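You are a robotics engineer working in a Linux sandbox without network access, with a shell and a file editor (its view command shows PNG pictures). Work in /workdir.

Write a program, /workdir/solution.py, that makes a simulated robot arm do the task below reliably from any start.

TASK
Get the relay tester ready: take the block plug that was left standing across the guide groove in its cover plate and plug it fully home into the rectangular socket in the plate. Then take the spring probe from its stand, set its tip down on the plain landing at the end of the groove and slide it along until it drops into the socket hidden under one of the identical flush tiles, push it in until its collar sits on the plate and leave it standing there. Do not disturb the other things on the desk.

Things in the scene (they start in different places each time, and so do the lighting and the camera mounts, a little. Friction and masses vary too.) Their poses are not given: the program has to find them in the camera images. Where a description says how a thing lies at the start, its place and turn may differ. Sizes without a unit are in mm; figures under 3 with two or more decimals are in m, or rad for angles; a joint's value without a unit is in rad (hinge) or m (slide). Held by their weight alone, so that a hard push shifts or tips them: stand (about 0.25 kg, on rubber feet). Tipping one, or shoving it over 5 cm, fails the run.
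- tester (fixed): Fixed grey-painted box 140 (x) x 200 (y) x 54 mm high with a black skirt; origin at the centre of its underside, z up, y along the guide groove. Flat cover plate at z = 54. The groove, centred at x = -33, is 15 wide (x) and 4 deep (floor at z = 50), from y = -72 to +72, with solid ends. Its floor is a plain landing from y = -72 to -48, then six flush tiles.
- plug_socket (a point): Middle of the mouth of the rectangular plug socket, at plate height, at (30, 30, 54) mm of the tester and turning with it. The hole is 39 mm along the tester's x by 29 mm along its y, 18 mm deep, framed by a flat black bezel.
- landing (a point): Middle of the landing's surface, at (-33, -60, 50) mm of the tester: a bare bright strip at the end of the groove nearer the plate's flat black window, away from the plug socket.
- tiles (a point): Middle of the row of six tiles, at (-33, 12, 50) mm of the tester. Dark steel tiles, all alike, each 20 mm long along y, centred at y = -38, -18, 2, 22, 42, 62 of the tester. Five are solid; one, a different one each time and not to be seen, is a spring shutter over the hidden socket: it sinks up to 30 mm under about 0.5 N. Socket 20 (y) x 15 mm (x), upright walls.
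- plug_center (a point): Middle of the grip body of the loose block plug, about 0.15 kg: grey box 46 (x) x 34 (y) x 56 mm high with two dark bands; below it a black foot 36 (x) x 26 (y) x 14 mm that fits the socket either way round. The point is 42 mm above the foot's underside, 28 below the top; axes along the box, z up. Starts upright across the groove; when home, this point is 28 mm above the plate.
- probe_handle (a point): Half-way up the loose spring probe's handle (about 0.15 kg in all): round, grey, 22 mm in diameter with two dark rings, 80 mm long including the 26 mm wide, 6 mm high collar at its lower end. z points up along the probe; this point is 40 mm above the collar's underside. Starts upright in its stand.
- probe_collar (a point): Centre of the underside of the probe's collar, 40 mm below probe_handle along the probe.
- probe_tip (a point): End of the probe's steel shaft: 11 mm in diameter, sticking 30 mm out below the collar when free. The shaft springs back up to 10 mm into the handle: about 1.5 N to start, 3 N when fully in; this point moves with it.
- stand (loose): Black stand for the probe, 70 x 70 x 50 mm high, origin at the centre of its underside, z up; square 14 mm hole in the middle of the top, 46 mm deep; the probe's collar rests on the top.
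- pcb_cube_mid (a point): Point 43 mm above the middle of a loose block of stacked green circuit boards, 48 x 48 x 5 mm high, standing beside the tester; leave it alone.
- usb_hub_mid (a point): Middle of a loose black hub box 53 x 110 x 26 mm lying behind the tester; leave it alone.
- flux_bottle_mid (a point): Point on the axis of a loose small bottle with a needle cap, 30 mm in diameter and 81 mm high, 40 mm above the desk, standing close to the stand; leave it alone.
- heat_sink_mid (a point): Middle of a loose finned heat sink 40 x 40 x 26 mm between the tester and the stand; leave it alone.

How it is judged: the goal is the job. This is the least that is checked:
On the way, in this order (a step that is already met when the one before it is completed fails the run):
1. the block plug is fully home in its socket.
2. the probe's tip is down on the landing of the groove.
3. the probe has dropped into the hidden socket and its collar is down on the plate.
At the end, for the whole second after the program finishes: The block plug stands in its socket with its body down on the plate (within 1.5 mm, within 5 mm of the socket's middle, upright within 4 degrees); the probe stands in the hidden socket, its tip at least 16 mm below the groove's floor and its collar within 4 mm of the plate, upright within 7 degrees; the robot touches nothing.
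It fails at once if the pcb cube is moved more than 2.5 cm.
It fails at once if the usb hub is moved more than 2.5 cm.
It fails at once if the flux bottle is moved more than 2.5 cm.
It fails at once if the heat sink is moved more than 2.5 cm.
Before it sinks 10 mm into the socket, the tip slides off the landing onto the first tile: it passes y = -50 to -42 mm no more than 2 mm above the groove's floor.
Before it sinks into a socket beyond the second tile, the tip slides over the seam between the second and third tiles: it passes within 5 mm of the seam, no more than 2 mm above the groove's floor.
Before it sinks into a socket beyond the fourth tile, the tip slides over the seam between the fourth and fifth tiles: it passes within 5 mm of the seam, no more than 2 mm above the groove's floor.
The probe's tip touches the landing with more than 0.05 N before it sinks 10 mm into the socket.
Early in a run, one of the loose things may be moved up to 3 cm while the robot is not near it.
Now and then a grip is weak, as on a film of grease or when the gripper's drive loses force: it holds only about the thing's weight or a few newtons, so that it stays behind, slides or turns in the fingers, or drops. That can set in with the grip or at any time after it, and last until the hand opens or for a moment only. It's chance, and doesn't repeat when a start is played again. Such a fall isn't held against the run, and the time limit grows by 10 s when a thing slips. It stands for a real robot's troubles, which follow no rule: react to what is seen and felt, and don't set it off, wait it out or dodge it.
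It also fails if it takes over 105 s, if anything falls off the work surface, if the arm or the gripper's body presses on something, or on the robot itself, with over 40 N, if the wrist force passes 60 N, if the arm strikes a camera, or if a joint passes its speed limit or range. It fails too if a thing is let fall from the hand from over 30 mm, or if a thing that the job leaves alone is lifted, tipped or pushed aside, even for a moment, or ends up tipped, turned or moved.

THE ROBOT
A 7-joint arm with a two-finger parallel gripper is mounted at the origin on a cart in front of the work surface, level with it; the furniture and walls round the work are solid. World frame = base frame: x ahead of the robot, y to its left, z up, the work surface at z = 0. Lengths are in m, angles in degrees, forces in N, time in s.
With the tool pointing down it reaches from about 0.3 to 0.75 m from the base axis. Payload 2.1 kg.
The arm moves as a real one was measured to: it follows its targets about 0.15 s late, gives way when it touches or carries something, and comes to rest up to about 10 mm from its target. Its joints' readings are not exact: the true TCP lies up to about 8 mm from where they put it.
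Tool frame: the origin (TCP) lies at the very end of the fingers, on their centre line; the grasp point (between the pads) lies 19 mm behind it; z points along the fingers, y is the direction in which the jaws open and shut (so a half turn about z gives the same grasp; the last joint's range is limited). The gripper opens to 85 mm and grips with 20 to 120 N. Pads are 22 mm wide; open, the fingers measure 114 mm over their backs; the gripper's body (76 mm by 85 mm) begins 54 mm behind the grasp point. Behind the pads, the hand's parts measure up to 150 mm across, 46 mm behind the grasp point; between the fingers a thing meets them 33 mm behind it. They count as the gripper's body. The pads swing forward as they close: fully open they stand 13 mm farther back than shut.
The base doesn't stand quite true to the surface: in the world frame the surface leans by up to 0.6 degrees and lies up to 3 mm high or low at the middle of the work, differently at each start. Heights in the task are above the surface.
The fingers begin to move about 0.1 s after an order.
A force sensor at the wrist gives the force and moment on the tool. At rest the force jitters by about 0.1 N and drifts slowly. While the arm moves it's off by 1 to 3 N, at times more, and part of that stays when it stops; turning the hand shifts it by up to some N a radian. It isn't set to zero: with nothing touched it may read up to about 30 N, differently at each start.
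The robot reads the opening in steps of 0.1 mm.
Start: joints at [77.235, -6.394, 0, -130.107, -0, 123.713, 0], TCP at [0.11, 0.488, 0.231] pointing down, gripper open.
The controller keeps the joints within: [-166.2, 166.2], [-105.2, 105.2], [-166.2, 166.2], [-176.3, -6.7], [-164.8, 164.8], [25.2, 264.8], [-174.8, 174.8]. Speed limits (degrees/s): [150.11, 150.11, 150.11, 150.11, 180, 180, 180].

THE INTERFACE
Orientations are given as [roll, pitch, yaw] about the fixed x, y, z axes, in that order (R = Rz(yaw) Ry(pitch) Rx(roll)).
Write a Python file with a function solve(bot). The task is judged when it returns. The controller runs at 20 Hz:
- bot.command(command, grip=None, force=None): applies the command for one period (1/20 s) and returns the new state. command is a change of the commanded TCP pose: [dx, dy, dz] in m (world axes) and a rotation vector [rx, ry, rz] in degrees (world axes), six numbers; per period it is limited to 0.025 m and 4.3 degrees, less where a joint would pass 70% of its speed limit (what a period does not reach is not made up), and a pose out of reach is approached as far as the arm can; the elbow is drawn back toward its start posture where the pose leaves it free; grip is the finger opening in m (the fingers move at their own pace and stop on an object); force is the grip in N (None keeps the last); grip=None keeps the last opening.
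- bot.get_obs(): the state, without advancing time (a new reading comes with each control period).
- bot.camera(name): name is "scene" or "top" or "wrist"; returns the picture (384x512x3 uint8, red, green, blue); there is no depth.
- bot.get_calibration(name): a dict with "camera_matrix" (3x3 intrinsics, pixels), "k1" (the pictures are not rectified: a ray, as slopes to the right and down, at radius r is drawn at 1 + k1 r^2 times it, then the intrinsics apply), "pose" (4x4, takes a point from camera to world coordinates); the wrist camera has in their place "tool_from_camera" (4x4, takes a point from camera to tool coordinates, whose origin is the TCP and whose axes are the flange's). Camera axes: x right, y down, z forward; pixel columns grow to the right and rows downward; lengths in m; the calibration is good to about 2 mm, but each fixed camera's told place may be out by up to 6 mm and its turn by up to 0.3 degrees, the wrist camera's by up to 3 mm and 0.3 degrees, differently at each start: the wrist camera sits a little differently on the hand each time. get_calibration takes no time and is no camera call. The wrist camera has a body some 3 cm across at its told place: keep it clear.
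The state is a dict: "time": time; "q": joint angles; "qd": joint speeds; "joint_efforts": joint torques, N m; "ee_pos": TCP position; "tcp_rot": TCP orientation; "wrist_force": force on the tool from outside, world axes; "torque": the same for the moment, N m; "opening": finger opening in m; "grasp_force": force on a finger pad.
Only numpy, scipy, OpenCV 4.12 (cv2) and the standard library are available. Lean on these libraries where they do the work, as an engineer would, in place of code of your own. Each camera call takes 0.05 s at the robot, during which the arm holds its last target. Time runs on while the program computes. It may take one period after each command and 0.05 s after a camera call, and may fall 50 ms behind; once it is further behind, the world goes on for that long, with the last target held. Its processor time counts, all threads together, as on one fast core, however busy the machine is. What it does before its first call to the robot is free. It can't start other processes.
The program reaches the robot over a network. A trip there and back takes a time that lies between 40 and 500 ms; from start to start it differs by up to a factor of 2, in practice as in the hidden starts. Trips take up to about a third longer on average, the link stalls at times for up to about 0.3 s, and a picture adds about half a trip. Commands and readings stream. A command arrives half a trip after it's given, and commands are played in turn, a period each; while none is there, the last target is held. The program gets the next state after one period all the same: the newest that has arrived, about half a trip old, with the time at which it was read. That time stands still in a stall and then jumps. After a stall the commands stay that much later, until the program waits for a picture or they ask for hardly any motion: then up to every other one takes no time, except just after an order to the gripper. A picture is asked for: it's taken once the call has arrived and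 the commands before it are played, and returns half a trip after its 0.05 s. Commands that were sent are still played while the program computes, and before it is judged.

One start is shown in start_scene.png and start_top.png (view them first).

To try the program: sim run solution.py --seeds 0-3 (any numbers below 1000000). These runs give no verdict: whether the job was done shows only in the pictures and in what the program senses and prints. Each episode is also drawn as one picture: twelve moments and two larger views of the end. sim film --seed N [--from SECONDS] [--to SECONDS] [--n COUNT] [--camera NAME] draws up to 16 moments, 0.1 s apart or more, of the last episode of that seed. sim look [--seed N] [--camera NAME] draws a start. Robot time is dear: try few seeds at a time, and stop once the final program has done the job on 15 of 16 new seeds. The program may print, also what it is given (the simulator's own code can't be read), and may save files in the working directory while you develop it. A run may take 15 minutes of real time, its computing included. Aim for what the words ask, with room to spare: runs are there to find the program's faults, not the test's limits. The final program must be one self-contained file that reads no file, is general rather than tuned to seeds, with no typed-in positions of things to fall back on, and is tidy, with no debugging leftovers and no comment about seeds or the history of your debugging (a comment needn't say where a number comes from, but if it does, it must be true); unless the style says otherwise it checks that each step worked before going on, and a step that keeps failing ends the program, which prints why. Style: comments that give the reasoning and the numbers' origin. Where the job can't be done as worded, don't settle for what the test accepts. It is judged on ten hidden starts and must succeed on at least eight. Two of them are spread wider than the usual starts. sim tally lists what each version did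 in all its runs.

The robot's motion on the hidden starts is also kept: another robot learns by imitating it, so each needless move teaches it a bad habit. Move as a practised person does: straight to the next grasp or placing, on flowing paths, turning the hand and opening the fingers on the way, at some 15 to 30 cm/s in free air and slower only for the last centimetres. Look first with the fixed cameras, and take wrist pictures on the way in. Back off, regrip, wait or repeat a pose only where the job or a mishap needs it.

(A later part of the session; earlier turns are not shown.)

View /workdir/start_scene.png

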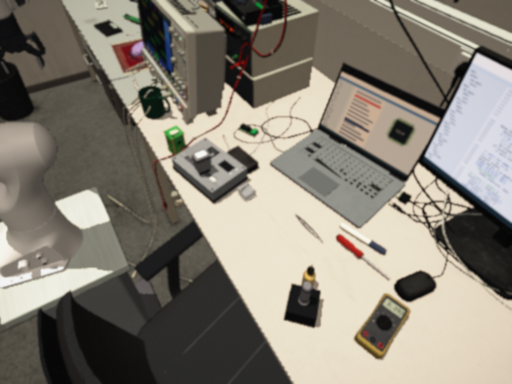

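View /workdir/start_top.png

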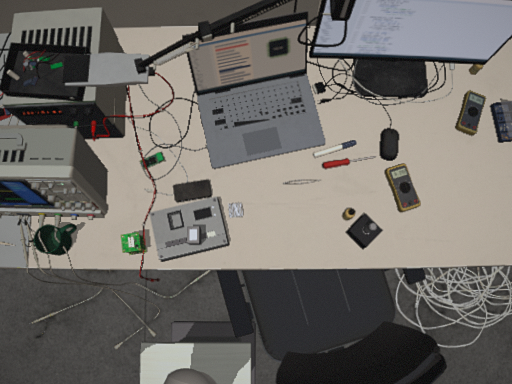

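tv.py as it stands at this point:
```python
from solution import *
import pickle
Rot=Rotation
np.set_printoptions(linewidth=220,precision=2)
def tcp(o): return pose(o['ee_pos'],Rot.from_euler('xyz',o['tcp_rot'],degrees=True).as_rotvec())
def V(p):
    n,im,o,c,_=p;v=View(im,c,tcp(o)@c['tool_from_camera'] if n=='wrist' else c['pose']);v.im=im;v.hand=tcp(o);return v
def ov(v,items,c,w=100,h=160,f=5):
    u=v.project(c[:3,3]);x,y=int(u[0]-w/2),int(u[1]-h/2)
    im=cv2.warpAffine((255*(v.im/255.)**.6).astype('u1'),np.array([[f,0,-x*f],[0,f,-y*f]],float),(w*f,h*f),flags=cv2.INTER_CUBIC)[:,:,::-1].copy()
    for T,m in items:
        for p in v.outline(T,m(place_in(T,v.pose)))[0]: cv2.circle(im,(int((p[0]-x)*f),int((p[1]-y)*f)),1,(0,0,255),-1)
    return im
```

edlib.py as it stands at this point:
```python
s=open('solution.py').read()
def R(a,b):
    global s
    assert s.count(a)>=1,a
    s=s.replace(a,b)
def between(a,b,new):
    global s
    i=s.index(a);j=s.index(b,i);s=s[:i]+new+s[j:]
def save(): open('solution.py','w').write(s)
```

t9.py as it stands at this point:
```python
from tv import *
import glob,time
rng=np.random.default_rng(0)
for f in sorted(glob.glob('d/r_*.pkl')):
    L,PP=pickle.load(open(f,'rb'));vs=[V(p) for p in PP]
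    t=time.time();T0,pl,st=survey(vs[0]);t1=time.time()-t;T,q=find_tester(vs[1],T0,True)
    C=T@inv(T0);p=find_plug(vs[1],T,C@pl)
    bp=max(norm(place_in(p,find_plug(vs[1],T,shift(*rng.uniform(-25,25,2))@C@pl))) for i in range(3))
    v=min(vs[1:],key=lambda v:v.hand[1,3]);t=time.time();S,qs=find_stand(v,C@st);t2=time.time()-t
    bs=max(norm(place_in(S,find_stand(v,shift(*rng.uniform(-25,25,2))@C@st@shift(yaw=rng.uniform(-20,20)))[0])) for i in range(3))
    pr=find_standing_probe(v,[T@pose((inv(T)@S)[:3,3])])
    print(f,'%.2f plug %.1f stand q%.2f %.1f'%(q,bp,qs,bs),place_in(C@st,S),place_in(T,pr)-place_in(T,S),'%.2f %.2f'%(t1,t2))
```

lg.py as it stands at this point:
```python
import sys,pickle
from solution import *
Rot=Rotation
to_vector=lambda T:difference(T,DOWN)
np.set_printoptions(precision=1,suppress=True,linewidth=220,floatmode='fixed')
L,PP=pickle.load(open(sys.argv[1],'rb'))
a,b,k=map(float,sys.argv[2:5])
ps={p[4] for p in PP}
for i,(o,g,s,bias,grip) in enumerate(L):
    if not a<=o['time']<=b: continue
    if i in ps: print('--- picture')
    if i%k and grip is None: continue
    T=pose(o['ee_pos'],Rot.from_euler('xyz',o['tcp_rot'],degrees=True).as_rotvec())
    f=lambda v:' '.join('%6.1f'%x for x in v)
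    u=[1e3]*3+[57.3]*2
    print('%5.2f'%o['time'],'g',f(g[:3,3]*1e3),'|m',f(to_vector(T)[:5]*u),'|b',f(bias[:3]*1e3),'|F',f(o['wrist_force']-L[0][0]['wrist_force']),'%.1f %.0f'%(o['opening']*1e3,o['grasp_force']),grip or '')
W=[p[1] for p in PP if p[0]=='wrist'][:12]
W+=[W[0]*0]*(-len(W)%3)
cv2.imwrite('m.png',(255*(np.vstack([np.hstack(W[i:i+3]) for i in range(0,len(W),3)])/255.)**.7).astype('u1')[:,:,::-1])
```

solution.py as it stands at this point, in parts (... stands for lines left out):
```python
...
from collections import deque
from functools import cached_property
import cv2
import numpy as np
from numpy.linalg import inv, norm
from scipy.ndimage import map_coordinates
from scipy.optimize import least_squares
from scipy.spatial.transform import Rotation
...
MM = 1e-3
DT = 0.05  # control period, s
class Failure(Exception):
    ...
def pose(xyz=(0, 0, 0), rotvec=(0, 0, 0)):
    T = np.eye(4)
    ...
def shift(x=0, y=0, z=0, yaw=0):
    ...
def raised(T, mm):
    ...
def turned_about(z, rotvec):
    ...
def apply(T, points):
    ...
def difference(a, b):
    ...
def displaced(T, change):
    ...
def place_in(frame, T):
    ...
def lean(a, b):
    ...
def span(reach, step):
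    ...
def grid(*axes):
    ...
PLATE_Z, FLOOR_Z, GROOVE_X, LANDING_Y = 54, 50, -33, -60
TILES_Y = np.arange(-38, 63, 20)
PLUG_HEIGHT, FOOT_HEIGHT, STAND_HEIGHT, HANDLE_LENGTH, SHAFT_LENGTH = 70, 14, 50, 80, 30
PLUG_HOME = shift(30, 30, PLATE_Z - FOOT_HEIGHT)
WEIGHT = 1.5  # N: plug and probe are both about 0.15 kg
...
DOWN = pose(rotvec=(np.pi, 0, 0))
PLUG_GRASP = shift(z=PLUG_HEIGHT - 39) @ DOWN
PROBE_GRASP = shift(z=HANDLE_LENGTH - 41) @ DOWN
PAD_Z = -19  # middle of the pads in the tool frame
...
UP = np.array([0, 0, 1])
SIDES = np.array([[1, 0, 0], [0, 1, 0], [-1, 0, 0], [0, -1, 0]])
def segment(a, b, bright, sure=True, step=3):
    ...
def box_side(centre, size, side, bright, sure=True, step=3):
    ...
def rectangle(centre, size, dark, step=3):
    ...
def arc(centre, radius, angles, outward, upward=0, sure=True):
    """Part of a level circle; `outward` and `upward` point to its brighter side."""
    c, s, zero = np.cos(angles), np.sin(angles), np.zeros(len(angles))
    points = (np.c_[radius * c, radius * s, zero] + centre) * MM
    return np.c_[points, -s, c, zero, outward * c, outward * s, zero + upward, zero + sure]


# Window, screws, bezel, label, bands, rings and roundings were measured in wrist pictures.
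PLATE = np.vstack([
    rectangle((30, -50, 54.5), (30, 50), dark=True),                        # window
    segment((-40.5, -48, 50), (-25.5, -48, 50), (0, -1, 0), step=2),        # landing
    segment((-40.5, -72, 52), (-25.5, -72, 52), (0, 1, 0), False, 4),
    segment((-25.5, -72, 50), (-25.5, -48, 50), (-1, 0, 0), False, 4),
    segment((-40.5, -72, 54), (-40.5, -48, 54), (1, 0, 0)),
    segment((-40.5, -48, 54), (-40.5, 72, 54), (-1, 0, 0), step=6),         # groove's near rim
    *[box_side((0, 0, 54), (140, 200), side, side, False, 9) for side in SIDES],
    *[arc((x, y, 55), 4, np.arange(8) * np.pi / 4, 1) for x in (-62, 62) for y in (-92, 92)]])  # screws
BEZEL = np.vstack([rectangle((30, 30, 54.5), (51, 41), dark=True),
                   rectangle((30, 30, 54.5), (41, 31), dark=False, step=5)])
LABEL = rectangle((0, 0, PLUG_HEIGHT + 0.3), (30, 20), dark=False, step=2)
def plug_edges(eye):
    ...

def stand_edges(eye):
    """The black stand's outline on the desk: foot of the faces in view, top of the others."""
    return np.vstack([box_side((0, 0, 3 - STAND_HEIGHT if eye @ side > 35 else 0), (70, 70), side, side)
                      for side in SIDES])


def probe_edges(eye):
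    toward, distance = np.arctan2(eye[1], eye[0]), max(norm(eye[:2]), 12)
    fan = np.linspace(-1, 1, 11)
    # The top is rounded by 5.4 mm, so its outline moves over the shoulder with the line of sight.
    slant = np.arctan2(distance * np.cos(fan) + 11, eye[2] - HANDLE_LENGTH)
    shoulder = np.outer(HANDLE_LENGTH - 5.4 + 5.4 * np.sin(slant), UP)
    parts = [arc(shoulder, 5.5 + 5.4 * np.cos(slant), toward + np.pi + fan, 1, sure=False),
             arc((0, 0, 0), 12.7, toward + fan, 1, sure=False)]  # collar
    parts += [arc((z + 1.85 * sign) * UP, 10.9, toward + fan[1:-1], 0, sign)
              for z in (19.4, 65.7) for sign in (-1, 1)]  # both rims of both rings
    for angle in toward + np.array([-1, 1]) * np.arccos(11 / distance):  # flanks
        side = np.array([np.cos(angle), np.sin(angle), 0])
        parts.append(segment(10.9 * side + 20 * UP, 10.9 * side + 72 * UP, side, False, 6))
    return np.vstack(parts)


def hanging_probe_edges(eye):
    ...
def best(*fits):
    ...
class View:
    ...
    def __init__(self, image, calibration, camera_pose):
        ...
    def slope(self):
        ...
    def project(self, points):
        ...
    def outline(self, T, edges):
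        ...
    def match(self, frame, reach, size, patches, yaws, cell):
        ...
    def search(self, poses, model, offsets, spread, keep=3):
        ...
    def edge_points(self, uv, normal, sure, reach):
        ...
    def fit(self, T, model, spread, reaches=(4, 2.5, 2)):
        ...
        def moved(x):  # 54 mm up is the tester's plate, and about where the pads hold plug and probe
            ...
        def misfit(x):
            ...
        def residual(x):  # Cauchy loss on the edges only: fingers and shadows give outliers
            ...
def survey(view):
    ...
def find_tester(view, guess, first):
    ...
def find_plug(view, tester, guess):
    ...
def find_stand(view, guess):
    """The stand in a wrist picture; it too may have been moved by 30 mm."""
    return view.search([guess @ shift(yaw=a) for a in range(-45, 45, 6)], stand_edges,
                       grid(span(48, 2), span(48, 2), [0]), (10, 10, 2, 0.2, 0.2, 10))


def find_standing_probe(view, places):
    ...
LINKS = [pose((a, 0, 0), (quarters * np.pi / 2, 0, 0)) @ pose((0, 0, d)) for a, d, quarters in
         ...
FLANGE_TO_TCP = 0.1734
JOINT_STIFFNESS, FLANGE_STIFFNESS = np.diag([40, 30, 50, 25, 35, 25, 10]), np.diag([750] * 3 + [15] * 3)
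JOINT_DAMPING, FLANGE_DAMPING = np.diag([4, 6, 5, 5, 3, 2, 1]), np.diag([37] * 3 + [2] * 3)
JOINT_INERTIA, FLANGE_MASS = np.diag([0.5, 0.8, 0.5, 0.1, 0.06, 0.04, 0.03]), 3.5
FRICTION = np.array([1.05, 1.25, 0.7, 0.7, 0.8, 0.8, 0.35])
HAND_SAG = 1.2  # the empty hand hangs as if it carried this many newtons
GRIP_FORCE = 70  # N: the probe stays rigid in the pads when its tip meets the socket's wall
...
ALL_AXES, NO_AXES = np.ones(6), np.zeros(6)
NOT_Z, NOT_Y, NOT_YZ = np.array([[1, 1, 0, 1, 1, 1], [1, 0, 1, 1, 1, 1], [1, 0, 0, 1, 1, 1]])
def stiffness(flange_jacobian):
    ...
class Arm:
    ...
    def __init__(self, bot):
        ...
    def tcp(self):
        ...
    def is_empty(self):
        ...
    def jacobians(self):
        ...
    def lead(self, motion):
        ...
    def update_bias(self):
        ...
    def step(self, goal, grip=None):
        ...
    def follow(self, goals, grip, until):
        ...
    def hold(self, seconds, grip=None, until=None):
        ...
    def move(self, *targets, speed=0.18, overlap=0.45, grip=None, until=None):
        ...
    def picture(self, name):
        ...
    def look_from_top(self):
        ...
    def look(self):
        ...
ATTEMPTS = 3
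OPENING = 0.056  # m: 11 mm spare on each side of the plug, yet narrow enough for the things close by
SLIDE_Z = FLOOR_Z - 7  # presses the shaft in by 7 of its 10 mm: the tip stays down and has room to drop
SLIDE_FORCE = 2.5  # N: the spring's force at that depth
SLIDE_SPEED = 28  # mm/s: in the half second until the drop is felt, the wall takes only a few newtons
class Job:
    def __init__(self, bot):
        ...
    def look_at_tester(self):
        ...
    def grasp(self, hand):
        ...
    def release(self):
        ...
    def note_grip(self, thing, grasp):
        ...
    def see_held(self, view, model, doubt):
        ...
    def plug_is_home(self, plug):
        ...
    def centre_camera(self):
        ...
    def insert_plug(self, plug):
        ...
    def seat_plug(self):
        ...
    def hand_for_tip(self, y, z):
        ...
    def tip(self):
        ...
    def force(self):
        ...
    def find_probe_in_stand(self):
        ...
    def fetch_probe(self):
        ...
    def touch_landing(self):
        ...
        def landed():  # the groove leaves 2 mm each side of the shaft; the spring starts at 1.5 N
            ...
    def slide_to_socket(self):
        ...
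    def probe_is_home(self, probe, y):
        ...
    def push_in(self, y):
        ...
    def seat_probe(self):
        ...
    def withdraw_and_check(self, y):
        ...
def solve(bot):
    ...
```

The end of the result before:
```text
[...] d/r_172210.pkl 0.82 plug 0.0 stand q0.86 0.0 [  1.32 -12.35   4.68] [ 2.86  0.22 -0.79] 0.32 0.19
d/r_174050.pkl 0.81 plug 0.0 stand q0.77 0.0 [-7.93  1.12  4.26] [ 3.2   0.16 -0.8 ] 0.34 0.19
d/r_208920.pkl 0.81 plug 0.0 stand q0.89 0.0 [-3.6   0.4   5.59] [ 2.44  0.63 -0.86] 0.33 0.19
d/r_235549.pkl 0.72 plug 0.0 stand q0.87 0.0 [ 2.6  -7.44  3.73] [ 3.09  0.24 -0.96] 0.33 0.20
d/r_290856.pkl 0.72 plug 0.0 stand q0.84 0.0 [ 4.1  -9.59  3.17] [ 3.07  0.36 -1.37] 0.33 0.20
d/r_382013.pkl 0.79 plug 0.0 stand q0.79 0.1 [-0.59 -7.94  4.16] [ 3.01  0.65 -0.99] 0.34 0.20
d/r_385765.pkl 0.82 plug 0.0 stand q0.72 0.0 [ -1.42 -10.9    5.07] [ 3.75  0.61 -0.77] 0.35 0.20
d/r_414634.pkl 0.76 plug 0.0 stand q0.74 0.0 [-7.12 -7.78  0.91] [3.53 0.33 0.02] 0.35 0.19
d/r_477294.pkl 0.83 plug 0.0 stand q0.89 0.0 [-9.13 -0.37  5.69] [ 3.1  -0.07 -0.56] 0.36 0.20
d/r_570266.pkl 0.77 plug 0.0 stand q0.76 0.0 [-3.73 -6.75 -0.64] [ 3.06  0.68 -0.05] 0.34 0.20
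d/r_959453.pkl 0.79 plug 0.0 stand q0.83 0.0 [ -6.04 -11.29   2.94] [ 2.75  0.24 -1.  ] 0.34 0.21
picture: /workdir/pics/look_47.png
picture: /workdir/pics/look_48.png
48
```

```bash
cd /workdir; cat > t10.py <<'E'
from tv import *
import glob
r=[]
for f in sorted(glob.glob('d/r_*.pkl')):
    L,PP=pickle.load(open(f,'rb'));vs=[V(p) for p in PP]
    T0,pl,st=survey(vs[0]);T,q=find_tester(vs[1],T0,True);C=T@inv(T0)
    v=min(vs[1:],key=lambda v:v.hand[1,3]);S,qs=find_stand(v,C@st)
    pr=find_standing_probe(v,[T@pose((inv(T)@S)[:3,3])]);pr,_=v.fit(pr,probe_edges,(3,3,5,.1,.1,.01));S[:3,3]=pr[:3,3];eye=place_in(S,v.pose)
    for side in SIDES:
        near=eye@side>35;ws=np.arange(62,80,.25);sc=[]
        for w in ws:
            uv,n=v.outline(S,box_side((0,0,-50 if near else 0),(w,w),side,side));g=lambda u:map_coordinates(v.grey,u.T[::-1],order=1)
            sc.append(np.median(g(uv+n*.5)-g(uv-n*.5)))
        r.append((near,eye@side,ws[np.argmax(sc)]))
r=np.array(sorted(r));print(r[:,1:].T)
E
python3 t10.py; cat > t11.py <<'E'
from tv import *
c=pickle.load(open('d/s_376388.pkl','rb'))['top_c'];o=[];R=[]
for i in range(9,49):
    im=cv2.imread(f'pics/look_{i}.png');v=View(im,c,c['pose']);T,p,s=survey(v)
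    sc=v.match(s,(4,4),(104,104),[(0,0,74,74,-1.5),(0,0,24,24,-.8)],[0],4)[1]
    im2=im.copy();u=v.project(s[:3,3]).astype(int);cv2.circle(im2,tuple(map(int,u)),22,(170,170,180),-1)
    s2=View(im2,c,c['pose']).match(shift(520,-100,50),(200,520),(104,104),[(0,0,74,74,-1.5),(0,0,24,24,-.8)],range(0,90,10),4)[1]
    R.append([*T[:2,3]*1e3,np.degrees(difference(T,np.eye(4))[5]),*s[:2,3]*1e3,sc*100,s2*100])
    for X,col in((T@shift(30,30,54),(0,0,255)),(p@shift(z=70),(255,0,0)),(s,(0,255,0))): cv2.circle(im,tuple(map(int,v.project(X[:3,3]).round())),2,col,-1)
    o.append(im[150:280,100:420])
R=np.array(R);print(R.min(0),R.max(0))
cv2.imwrite('m.png',np.vstack([np.hstack(o[i:i+4]) for i in range(0,40,4)]))
E
python3 t11.py
```

View /workdir/m.png

```text
[[-96.87 -92.36 -90.42 -88.85 -86.16 -85.41 -80.72 -78.54 -74.8  -73.78 -71.89 -67.98 -65.86 -63.16 -48.19 -46.28 -45.82 -38.92 -38.22 -33.   -32.8  -32.09 -18.43 -10.85 -10.44  -7.9    7.9   10.44  10.85  18.43  32.09
   32.8   33.    38.22  38.92  45.82  46.28  48.19  63.16  65.86  67.98  71.89  73.78  74.8   78.54  80.72  85.41  86.16  88.85  90.42  92.36  96.87]
 [ 66.75  67.75  68.5   68.75  68.25  68.25  69.    65.75  66.5   67.    68.5   67.75  66.75  68.5   69.    69.25  69.75  69.25  68.25  68.25  68.5   67.5   69.25  70.    69.75  70.75  68.75  69.    69.5   70.5   74.75
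   73.75  73.25  75.    75.25  72.75  72.75  73.    74.5   76.    76.75  73.25  75.75  77.    76.25  76.    74.75  74.75  75.5   75.25  76.75  76.25]]
[ 456.   -165.96  -16.    420.   -500.     80.95   63.99] [ 552.    117.63   17.    572.   -224.     93.43   73.65]
```

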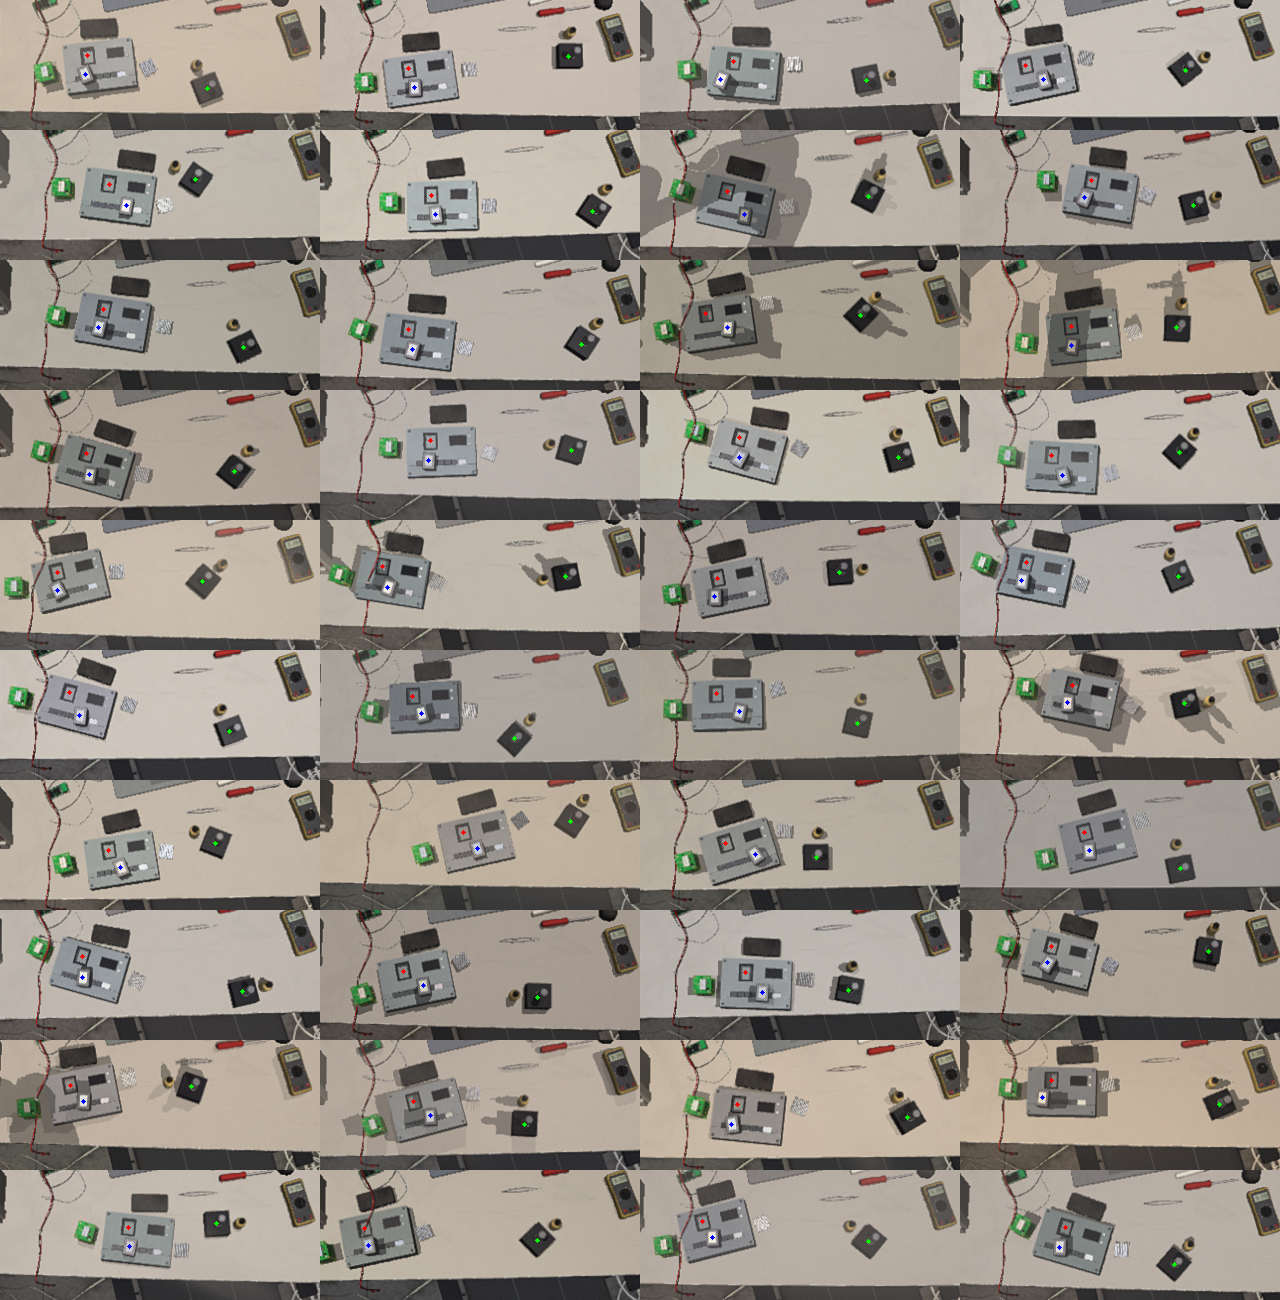

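```bash
cd /workdir; cat > ed.py <<'E'
from edlib import *
between('    """The black stand','def probe_edges','''    """The black stand's outline on the desk: the 74 mm foot of the faces in view, the top of the others."""
    return np.vstack([box_side(-STAND_HEIGHT * UP, (74, 74), side, side, step=4) if eye @ side > 25
                      else box_side(0 * UP, (70, 70), side, side, step=4) for side in SIDES])


''')
R("range(-45, 45, 6)], stand_edges,\n                       grid(span(48, 2), span(48, 2), [0])","range(-45, 45, 9)], stand_edges,\n                       grid(span(48, 3), span(48, 3), [0])")
R("Window, screws, bezel, label, bands, rings and roundings were","Window, screws, bezel, label, bands, rings, roundings and the stand's foot were")
save()
E
python3 ed.py; OMP_NUM_THREADS=1 python3 t9.py; cat > t12.py <<'E'
from tv import *
c=pickle.load(open('d/s_376388.pkl','rb'))['top_c']
for name,size,pat in [('a',(104,104),[(0,0,74,74,-1.5),(0,0,24,24,-.8)]),('b',(96,96),[(0,0,74,74,-1.5)]),('c',(96,96),[(0,0,76,76,-1.5),(0,0,36,36,-1.2)]),('d',(104,104),[(0,0,76,76,-1.5),(0,0,40,40,-1.25)])]:
  R=[]
  for i in range(9,49,2):
    im=cv2.imread(f'pics/look_{i}.png');v=View(im,c,c['pose'])
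    f=lambda v:v.match(shift(520,-100,50),(200,520),size,pat,range(0,90,10),4)
    s,sc=f(v);u=v.project(s[:3,3]).astype(int);cv2.circle(im,tuple(map(int,u)),22,(170,170,180),-1)
    s2,sc2=f(View(im,c,c['pose']));R.append([sc,sc2,*s2[:2,3]])
  R=np.array(R);print(name,R[:,0].min(),R[:,1].max(),(R[:,0]-R[:,1]).min());print(R[R[:,1].argsort()[-8:]].T)
E
python3 t12.py
```

```text
d/r_10290.pkl 0.82 plug 0.0 stand q0.90 0.0 [  1.35 -10.44   0.62] [0.75 0.2  0.06] 0.36 0.09
d/r_162204.pkl 0.86 plug 0.0 stand q0.93 0.0 [-10.06 -12.22  -2.72] [1.31 0.28 0.07] 0.32 0.09
d/r_172210.pkl 0.82 plug 0.0 stand q0.86 0.0 [  4.17 -14.57  -1.16] [ 1.43  0.26 -0.49] 0.33 0.09
d/r_174050.pkl 0.81 plug 0.0 stand q0.91 0.0 [-6.81 -1.49  0.2 ] [ 1.35  0.22 -0.26] 0.35 0.08
d/r_208920.pkl 0.81 plug 0.0 stand q0.90 0.0 [-1.86 -2.43 -0.39] [ 0.66  0.37 -0.23] 0.33 0.09
d/r_235549.pkl 0.72 plug 0.0 stand q0.90 0.0 [ 5.76 -9.1  -1.83] [ 1.18  0.56 -0.25] 0.34 0.10
d/r_290856.pkl 0.72 plug 0.0 stand q0.90 0.0 [  7.28 -11.26  -2.1 ] [ 1.01  0.57 -0.29] 0.34 0.09
d/r_382013.pkl 0.79 plug 0.0 stand q0.89 0.0 [  0.45 -10.72   0.63] [ 1.    0.86 -0.25] 0.33 0.10
d/r_385765.pkl 0.82 plug 0.0 stand q0.89 0.0 [  1.54 -12.53   1.08] [1.38 0.67 0.23] 0.35 0.10
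d/r_414634.pkl 0.76 plug 0.0 stand q0.90 0.0 [ -6.93 -10.3    0.82] [1.   0.37 0.12] 0.33 0.09
d/r_477294.pkl 0.83 plug 0.0 stand q0.90 0.0 [-6.37 -2.07 -0.21] [ 1.46  0.15 -0.69] 0.34 0.09
d/r_570266.pkl 0.77 plug 0.0 stand q0.90 0.0 [-3.65 -9.24 -0.97] [ 0.7   0.36 -0.05] 0.34 0.08
d/r_959453.pkl 0.79 plug 0.0 stand q0.90 0.0 [ -4.82 -14.12  -1.54] [ 0.9   0.2  -0.12] 0.33 0.09
a 0.8241697549819946 0.7365196943283081 0.11011570692062378
[[ 0.87  0.82  0.83  0.87  0.86  0.92  0.85  0.91]
 [ 0.71  0.71  0.72  0.72  0.73  0.73  0.73  0.74]
 [ 0.57  0.59  0.6   0.61  0.61  0.6   0.57  0.57]
 [-0.62 -0.57 -0.62 -0.57 -0.59 -0.58 -0.62 -0.59]]
b 0.8116352558135986 0.7463009357452393 0.1088445782661438
[[ 0.82  0.88  0.87  0.83  0.85  0.88  0.93  0.91]
 [ 0.71  0.71  0.72  0.72  0.72  0.73  0.74  0.75]
 [ 0.6   0.62  0.72  0.57  0.61  0.58  0.6   0.56]
 [-0.62 -0.61 -0.18 -0.62 -0.59 -0.57 -0.58 -0.59]]
c 0.8049131035804749 0.7120436429977417 0.1308116912841797
[[ 0.85  0.86  0.82  0.86  0.86  0.83  0.93  0.9 ]
 [ 0.67  0.67  0.68  0.69  0.69  0.69  0.7   0.71]
 [ 0.72  0.58  0.6   0.61  0.6   0.57  0.6   0.56]
 [-0.18 -0.57 -0.62 -0.59 -0.57 -0.62 -0.58 -0.59]]
d 0.8356086015701294 0.7320038676261902 0.1378847360610962
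[[ 0.88  0.85  0.88  0.86  0.88  0.87  0.94  0.92]
 [ 0.7   0.71  0.72  0.72  0.72  0.72  0.72  0.73]
 [ 0.57  0.59  0.61  0.6   0.6   0.57  0.6   0.56]
 [-0.62 -0.57 -0.59 -0.62 -0.57 -0.62 -0.58 -0.59]]
```

```bash
cd /workdir; cat > ed.py <<'E'
from edlib import *
R("[(0, 0, 74, 74, -1.5), (0, 0, 24, 24, -0.8)]","[(0, 0, 76, 76, -1.5), (0, 0, 40, 40, -1.25)]")
R("        found = []\n        for yaw in yaws:","""        spots = apply(frame, grid(xs[half:-half], ys[half:-half], [0]) * MM)
        too_far = (norm(spots, axis=1) > 0.79).reshape(len(xs) - 2 * half, -1)  # the arm reaches about 0.75 m
        found = []
        for yaw in yaws:""")
R("score[~(abs(score) <= 1)] = -1  # undefined where the picture is blank","score[too_far | ~(abs(score) <= 1)] = -1  # the score is undefined where the picture is blank")
save()
E
python3 ed.py; python3 t11.py
cat > f1.py <<'E'

S={'n':0,'t':0}
def FAULT(a,grip,L):   # both things stay behind at the first grip
    S['t']+=1
    if grip==0.0:
        S['n']+=1;S['t']=0;S['probe']=a.goal[1,3]<-.2
        if S['n']==1: return .0348
        if S['probe'] and not S.get('p'): S['p']=S['n'];return .024
    if S.get('p')==S['n'] and S['t']==20: return 0.0
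    return grip
E
cat > f2.py <<'E'

S={'n':0,'t':0}
def FAULT(a,grip,L):   # both things slide down during the carry
    S['t']+=1
    if grip==0.0: S['n']+=1;S['t']=0;S['probe']=a.goal[1,3]<-.2
    if S['n']==1 and S['t']==23: return .038
    if S['n']==1 and S['t']==28: return 0.0
    if S.get('probe') and not S.get('k') and S['t']>40 and a.goal[2,3]<.147: S['k']=S['t'];return .0235
    if S.get('k') and S['t']==S['k']+5 and not S.get('d'): S['d']=1;return 0.0
    return grip
E
cat solution.py logtail.py f1.py > dev.py; sim run dev.py --seeds 15;cat solution.py logtail.py f2.py > dev.py; sim run dev.py --seeds 18
```

```text
[ 456.   -165.96  -16.    420.   -500.     80.95   57.81] [ 552.    117.63   17.    572.   -224.     93.43   72.59]
seed 15: ran (28.62 s, 6.07 s of it while the program computed)
  peaks (forces smoothed over 0.04 s; joint_speed as a share of its limit): {'wrist_N': 16.37, 'joint_speed': 0.69}
  printed:
    The held thing has slipped in the fingers; going on from where it is now.
    8.5 held [-15.2  -3.3 -14.   -0.    2.    0.2] [16.9 22.  53.9 -0.2  1.7  0.1]
    The held thing has slipped in the fingers; going on from where it is now.
    10.5 held [-9.9  0.4 -1.9 -0.1  7.6  0.3] [24.6 31.  54.   0.3  6.8  0.3]
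    The plug is not seen to be home; looking for it.
    The plug is not seen to be home; looking for it.
    The plug is not seen to be home; looking for it.
    Stopped: the plug did not go home in 3 attempts
    d/r_163031.pkl 0.86 0.80 0.84 0.79 0.88 0.79 0.76 0.45 0.45 0.60 0.83 0.79 0.40 0.41 0.61 0.83 0.77 0.38 0.38 0.57
seed 15 drawn, picture: /workdir/pics/film_21_15.png
1 run
seed 18: ran (25.62 s, 1.4 s of it while the program computed)
  peaks (forces smoothed over 0.04 s; joint_speed as a share of its limit): {'wrist_N': 9.61, 'joint_speed': 0.4}
  printed:
    The held thing has slipped in the fingers; going on from where it is now.
    8.7 held [ -1.5  -0.4 -15.4   0.    0.1  -0.1] [32.1 25.9 53.7 -0.1 -0.4 -0.2]
    10.6 held [-0.5 -0.  -3.3  0.   0.1  0. ] [29.5 29.7 40.7  0.1 -0.1  0.1]
    The held thing has slipped in the fingers; going on from where it is now.
    18.0 held [ -1.3   0.9 -27.3   0.1  -0.2   0. ] [-33.8 -59.2  68.5  -0.4  -0.2   0.2]
    landed True [-32.  -59.9  40.8]
    tile -18 [-35.4 -20.7  42.2]
    22.4 held [-0.1 -0.6  1.6  0.   0.1  0. ] [-29.8 -17.3  53.1   0.1  -0.5   0. ]
    home True [-29.8 -17.4  53.1   0.1  -0.5   0. ]
    home True [-30.5 -17.3  54.2  -0.    0.1   0. ]
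    Done: the plug and the probe are both home.
    d/r_409435.pkl 0.81 0.83 0.88 0.85 0.87 0.84 0.96 0.60 0.82 0.66 0.83 0.61
seed 18 drawn, picture: /workdir/pics/film_22_18.png
1 run
```

```bash
cd /workdir; python3 lg.py d/r_163031.pkl 5 19 6
```

View /workdir/m.png

```text
--- picture
 5.28 g  460.8  -79.3  164.9 |m  460.8  -79.3  165.0   -0.2    0.2 |b   -0.0   -0.0    0.1 |F    0.2   -0.9    0.1 85.4 0 0.056
 5.32 g  460.8  -79.5  164.1 |m  460.8  -79.3  165.0   -0.2    0.2 |b   -0.0   -0.0    0.1 |F    0.2   -0.8    0.0 85.4 0 
 5.61 g  461.9  -84.7  130.1 |m  460.8  -79.3  165.0   -0.2    0.2 |b   -0.0    0.0    0.1 |F    0.3   -0.9   -0.2 84.1 0 
 5.92 g  462.8  -86.9   91.8 |m  461.5  -83.0  144.3   -0.3   -0.3 |b   -0.0    0.0    0.1 |F    0.3   -1.6   -0.2 56.0 0 
 6.12 g  462.9  -87.0   89.1 |m  462.1  -85.3  113.1   -0.2   -0.8 |b   -0.0    0.0    0.1 |F   -0.5   -0.9   -0.2 56.0 0 0.0348
 6.22 g  462.9  -87.0   89.1 |m  462.2  -85.4   99.3   -0.1   -0.9 |b   -0.0    0.0    0.1 |F    0.3   -1.0   -0.0 56.0 0 
 6.52 g  462.9  -87.0   89.2 |m  462.6  -86.4   88.5   -0.1   -0.9 |b   -0.0    0.0    0.1 |F    0.4   -0.9    0.2 48.9 0 
 6.57 g  465.6  -86.2  100.6 |m  462.8  -86.4   88.5   -0.0   -1.0 |b   -0.0   -0.2    0.2 |F    0.4   -0.8    0.7 41.5 0 
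 7.12 g  502.1  -75.5  103.7 |m  462.9  -86.4   88.5    0.1   -1.0 |b   -0.0   -0.3    0.4 |F    0.1   -0.9   -0.4 34.8 0 
 7.42 g  534.0  -66.1  103.5 |m  467.9  -85.5  101.4    0.1   -1.3 |b   -0.0   -0.3    0.4 |F   -0.8   -1.5   -0.4 34.8 0 
 7.72 g  535.2  -65.8  100.3 |m  503.3  -75.1  105.9   -0.5   -1.4 |b   -0.0   -0.3    0.4 |F   -0.0   -1.7   -0.5 34.8 0 
--- picture
 8.91 g  537.5  -66.2  103.9 |m  534.7  -67.0  102.9   -0.4   -1.3 |b   -0.0   -0.2    0.4 |F    0.1   -1.3    0.6 34.8 0 
 9.19 g  547.8  -63.1  105.7 |m  535.5  -67.0  103.3   -0.4   -1.4 |b   -0.0   -0.2    0.4 |F   -0.4   -1.0   -0.5 34.8 0 
 9.49 g  548.3  -62.9   93.6 |m  544.9  -64.2  108.2   -0.6   -2.7 |b    0.2    0.0    0.4 |F   -0.1   -0.8   -0.4 34.8 0 
 9.80 g  548.3  -62.9   87.3 |m  549.2  -63.2  106.8   -0.5   -3.3 |b   -0.2   -0.0    0.4 |F   -1.3   -1.5    9.2 34.8 8 
--- picture
10.80 g  551.2  -63.5  106.0 |m  551.2  -63.4  106.0   -0.3   -3.9 |b   -0.9    0.1    0.4 |F   -2.0   -1.2   16.5 34.8 12 0.056
10.94 g  551.2  -63.4  106.1 |m  551.2  -63.4  106.0   -0.3   -3.9 |b   -0.9    0.1    0.4 |F   -2.0   -1.2   16.5 34.8 12 0.085
11.08 g  550.8  -63.4  112.3 |m  551.2  -63.4  106.0   -0.3   -3.9 |b   -0.9    0.1    0.4 |F   -2.0   -1.3   16.5 34.8 12 
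11.39 g  548.3  -62.9  148.2 |m  550.7  -62.7  106.5   -0.2   -3.8 |b   -0.8   -0.0    0.5 |F    0.7   -1.0   -1.0 72.4 0 
11.69 g  529.9  -64.4  169.9 |m  549.9  -61.8  137.6   -0.1   -3.8 |b   -0.8   -0.0    0.5 |F    0.6   -1.2    0.5 85.0 0 
12.00 g  512.2  -66.1  178.9 |m  538.1  -62.5  165.2   -0.1   -2.8 |b   -0.8   -0.0    0.5 |F   -0.2   -1.3    0.5 85.0 0 
--- picture
14.32 g  512.3  -65.3  178.3 |m  512.3  -65.5  178.6   -0.2   -0.9 |b   -0.8   -0.0    0.5 |F    0.5   -1.0    0.0 85.0 0 0.056
14.43 g  512.0  -65.2  175.4 |m  512.3  -65.5  178.6   -0.2   -0.9 |b   -0.8    0.0    0.5 |F    0.4   -1.0    0.1 85.0 0 
14.73 g  514.6  -63.5  132.6 |m  511.8  -65.7  177.8   -0.2   -1.1 |b   -0.8    0.1    0.4 |F    1.3   -1.5    0.5 73.9 0 
15.01 g  528.1  -62.1   87.0 |m  511.3  -59.8  154.3    3.1  -11.9 |b   -0.8    0.1    0.4 |F    0.3   -0.6    1.0 56.0 0 
15.28 g  529.9  -62.0   83.8 |m  514.3  -52.0  127.6    7.0  -22.7 |b   -0.8    0.1    0.4 |F   -0.4   -0.7    0.9 56.0 0 
15.33 g  529.9  -62.0   83.8 |m  516.6  -52.5  124.3    7.2  -23.4 |b   -0.8    0.1    0.4 |F   -0.5   -1.2    0.7 56.0 0 
15.62 g  529.9  -62.0   83.8 |m  524.2  -56.2  113.2    6.2  -23.5 |b   -0.8    0.1    0.4 |F   -0.0   -0.8    0.1 54.7 0 
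15.93 g  530.0  -62.1   94.0 |m  526.2  -56.3  114.2    5.7  -23.5 |b    0.1   -1.4   -7.4 |F    0.1   -1.0    0.4 8.9 0 
16.23 g  532.9  -64.0  102.9 |m  525.2  -56.3  118.6    5.6  -23.7 |b    1.0   -2.9   -8.0 |F    0.5   -0.6    0.3 0.0 0 
16.53 g  534.1  -64.7  100.4 |m  520.1  -44.9  123.1    5.5  -15.5 |b    1.0   -2.9   -8.0 |F   -0.8    0.3   -1.2 0.0 0 
--- picture
17.27 g  535.8  -60.1  120.1 |m  536.3  -60.2  120.6    1.2   -0.2 |b    1.0   -2.9   -8.0 |F    0.2   -1.0   -0.0 0.0 0 0.056
17.33 g  535.8  -60.1  120.1 |m  536.3  -60.2  120.6    1.2   -0.2 |b    0.9   -2.9   -8.0 |F    0.2   -0.9   -0.0 0.0 0 
17.41 g  535.8  -60.1  120.3 |m  536.3  -60.2  120.6    1.2   -0.2 |b    0.8   -2.9   -8.0 |F    0.1   -0.9    0.0 0.0 0 0.085
17.62 g  535.7  -60.4  131.1 |m  537.5  -60.2  122.5    1.2   -0.2 |b    0.7   -2.9   -8.0 |F   -0.4   -1.0   -1.4 4.8 0 
17.93 g  535.4  -61.1  167.5 |m  533.8  -58.5  144.0    1.5    1.4 |b   -0.7   -2.9   -8.0 |F   -0.4   -0.7   -0.3 50.7 0 
18.23 g  520.6  -65.8  178.3 |m  531.4  -57.7  178.8    1.9    1.9 |b   -0.7   -2.9   -8.0 |F    0.5   -1.1   -0.5 85.0 0 
18.53 g  513.3  -68.1  179.9 |m  522.0  -61.5  198.6    1.3    1.7 |b   -0.7   -2.9   -8.0 |F    0.8   -1.0   -0.3 85.0 0
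```

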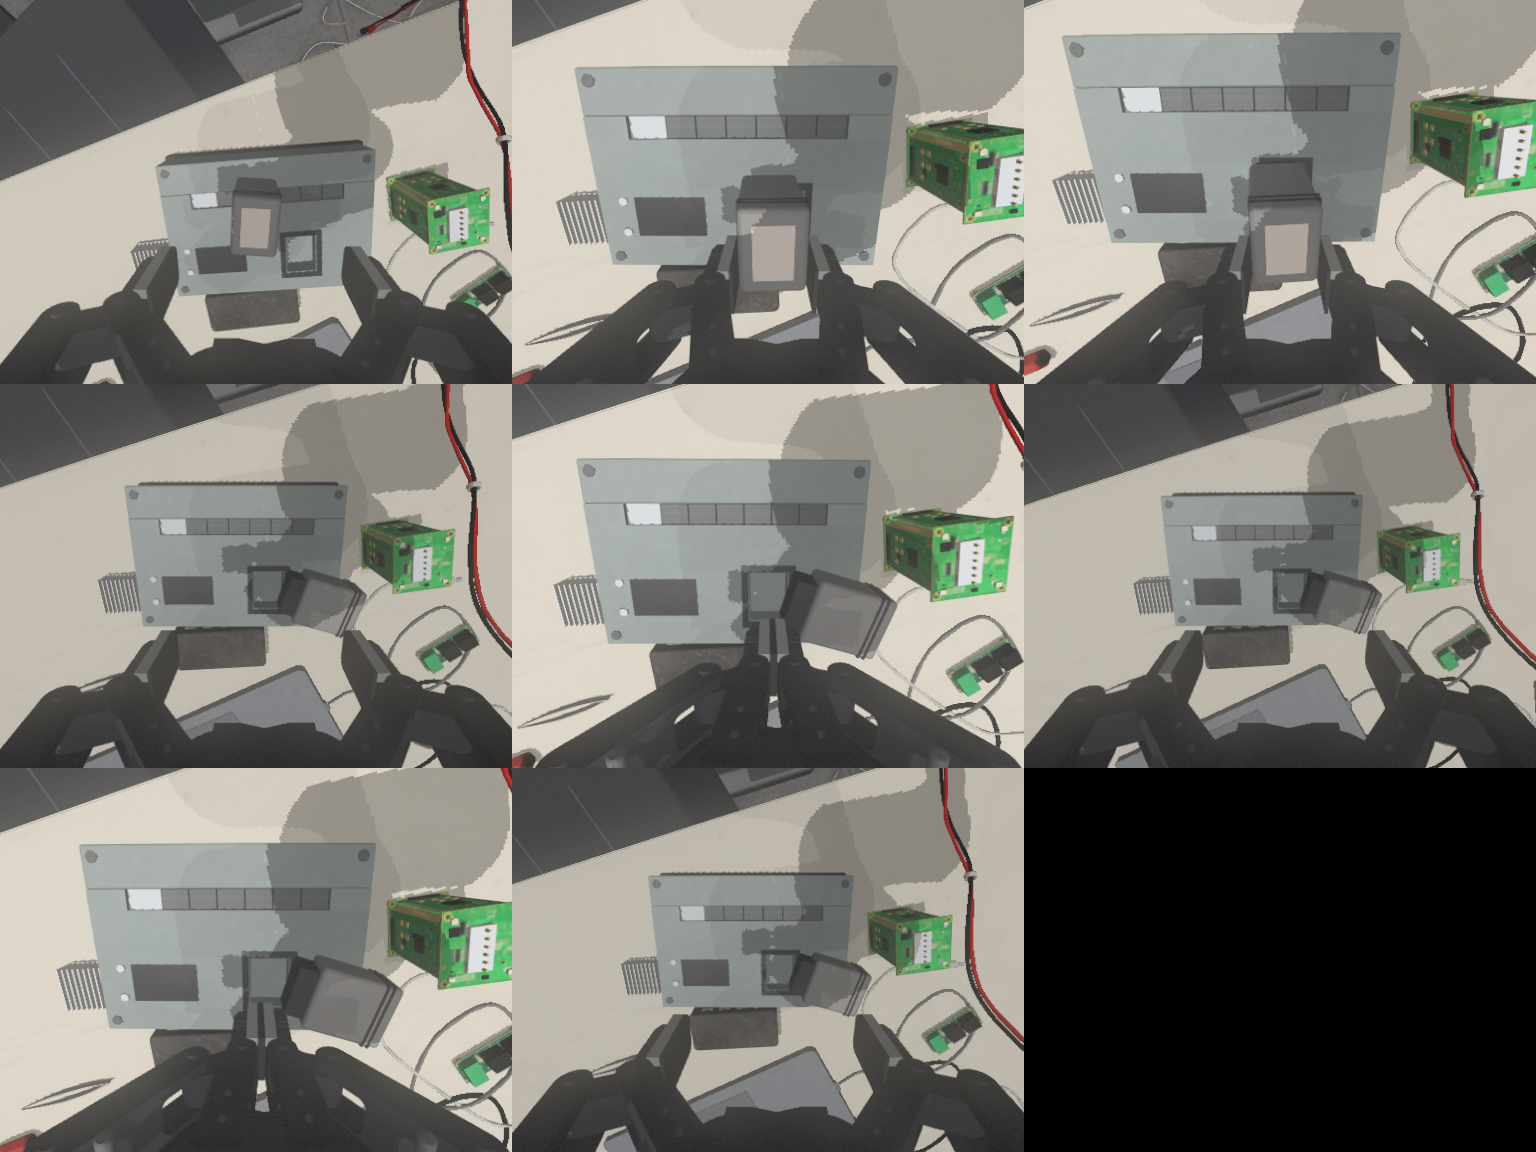

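```bash
cd /workdir; sim film --seed 15 --from 10.7 --to 12.2 --n 16 --camera wrist
```

```text
picture: /workdir/pics/part_0_15.png
```

View /workdir/pics/part_0_15.png

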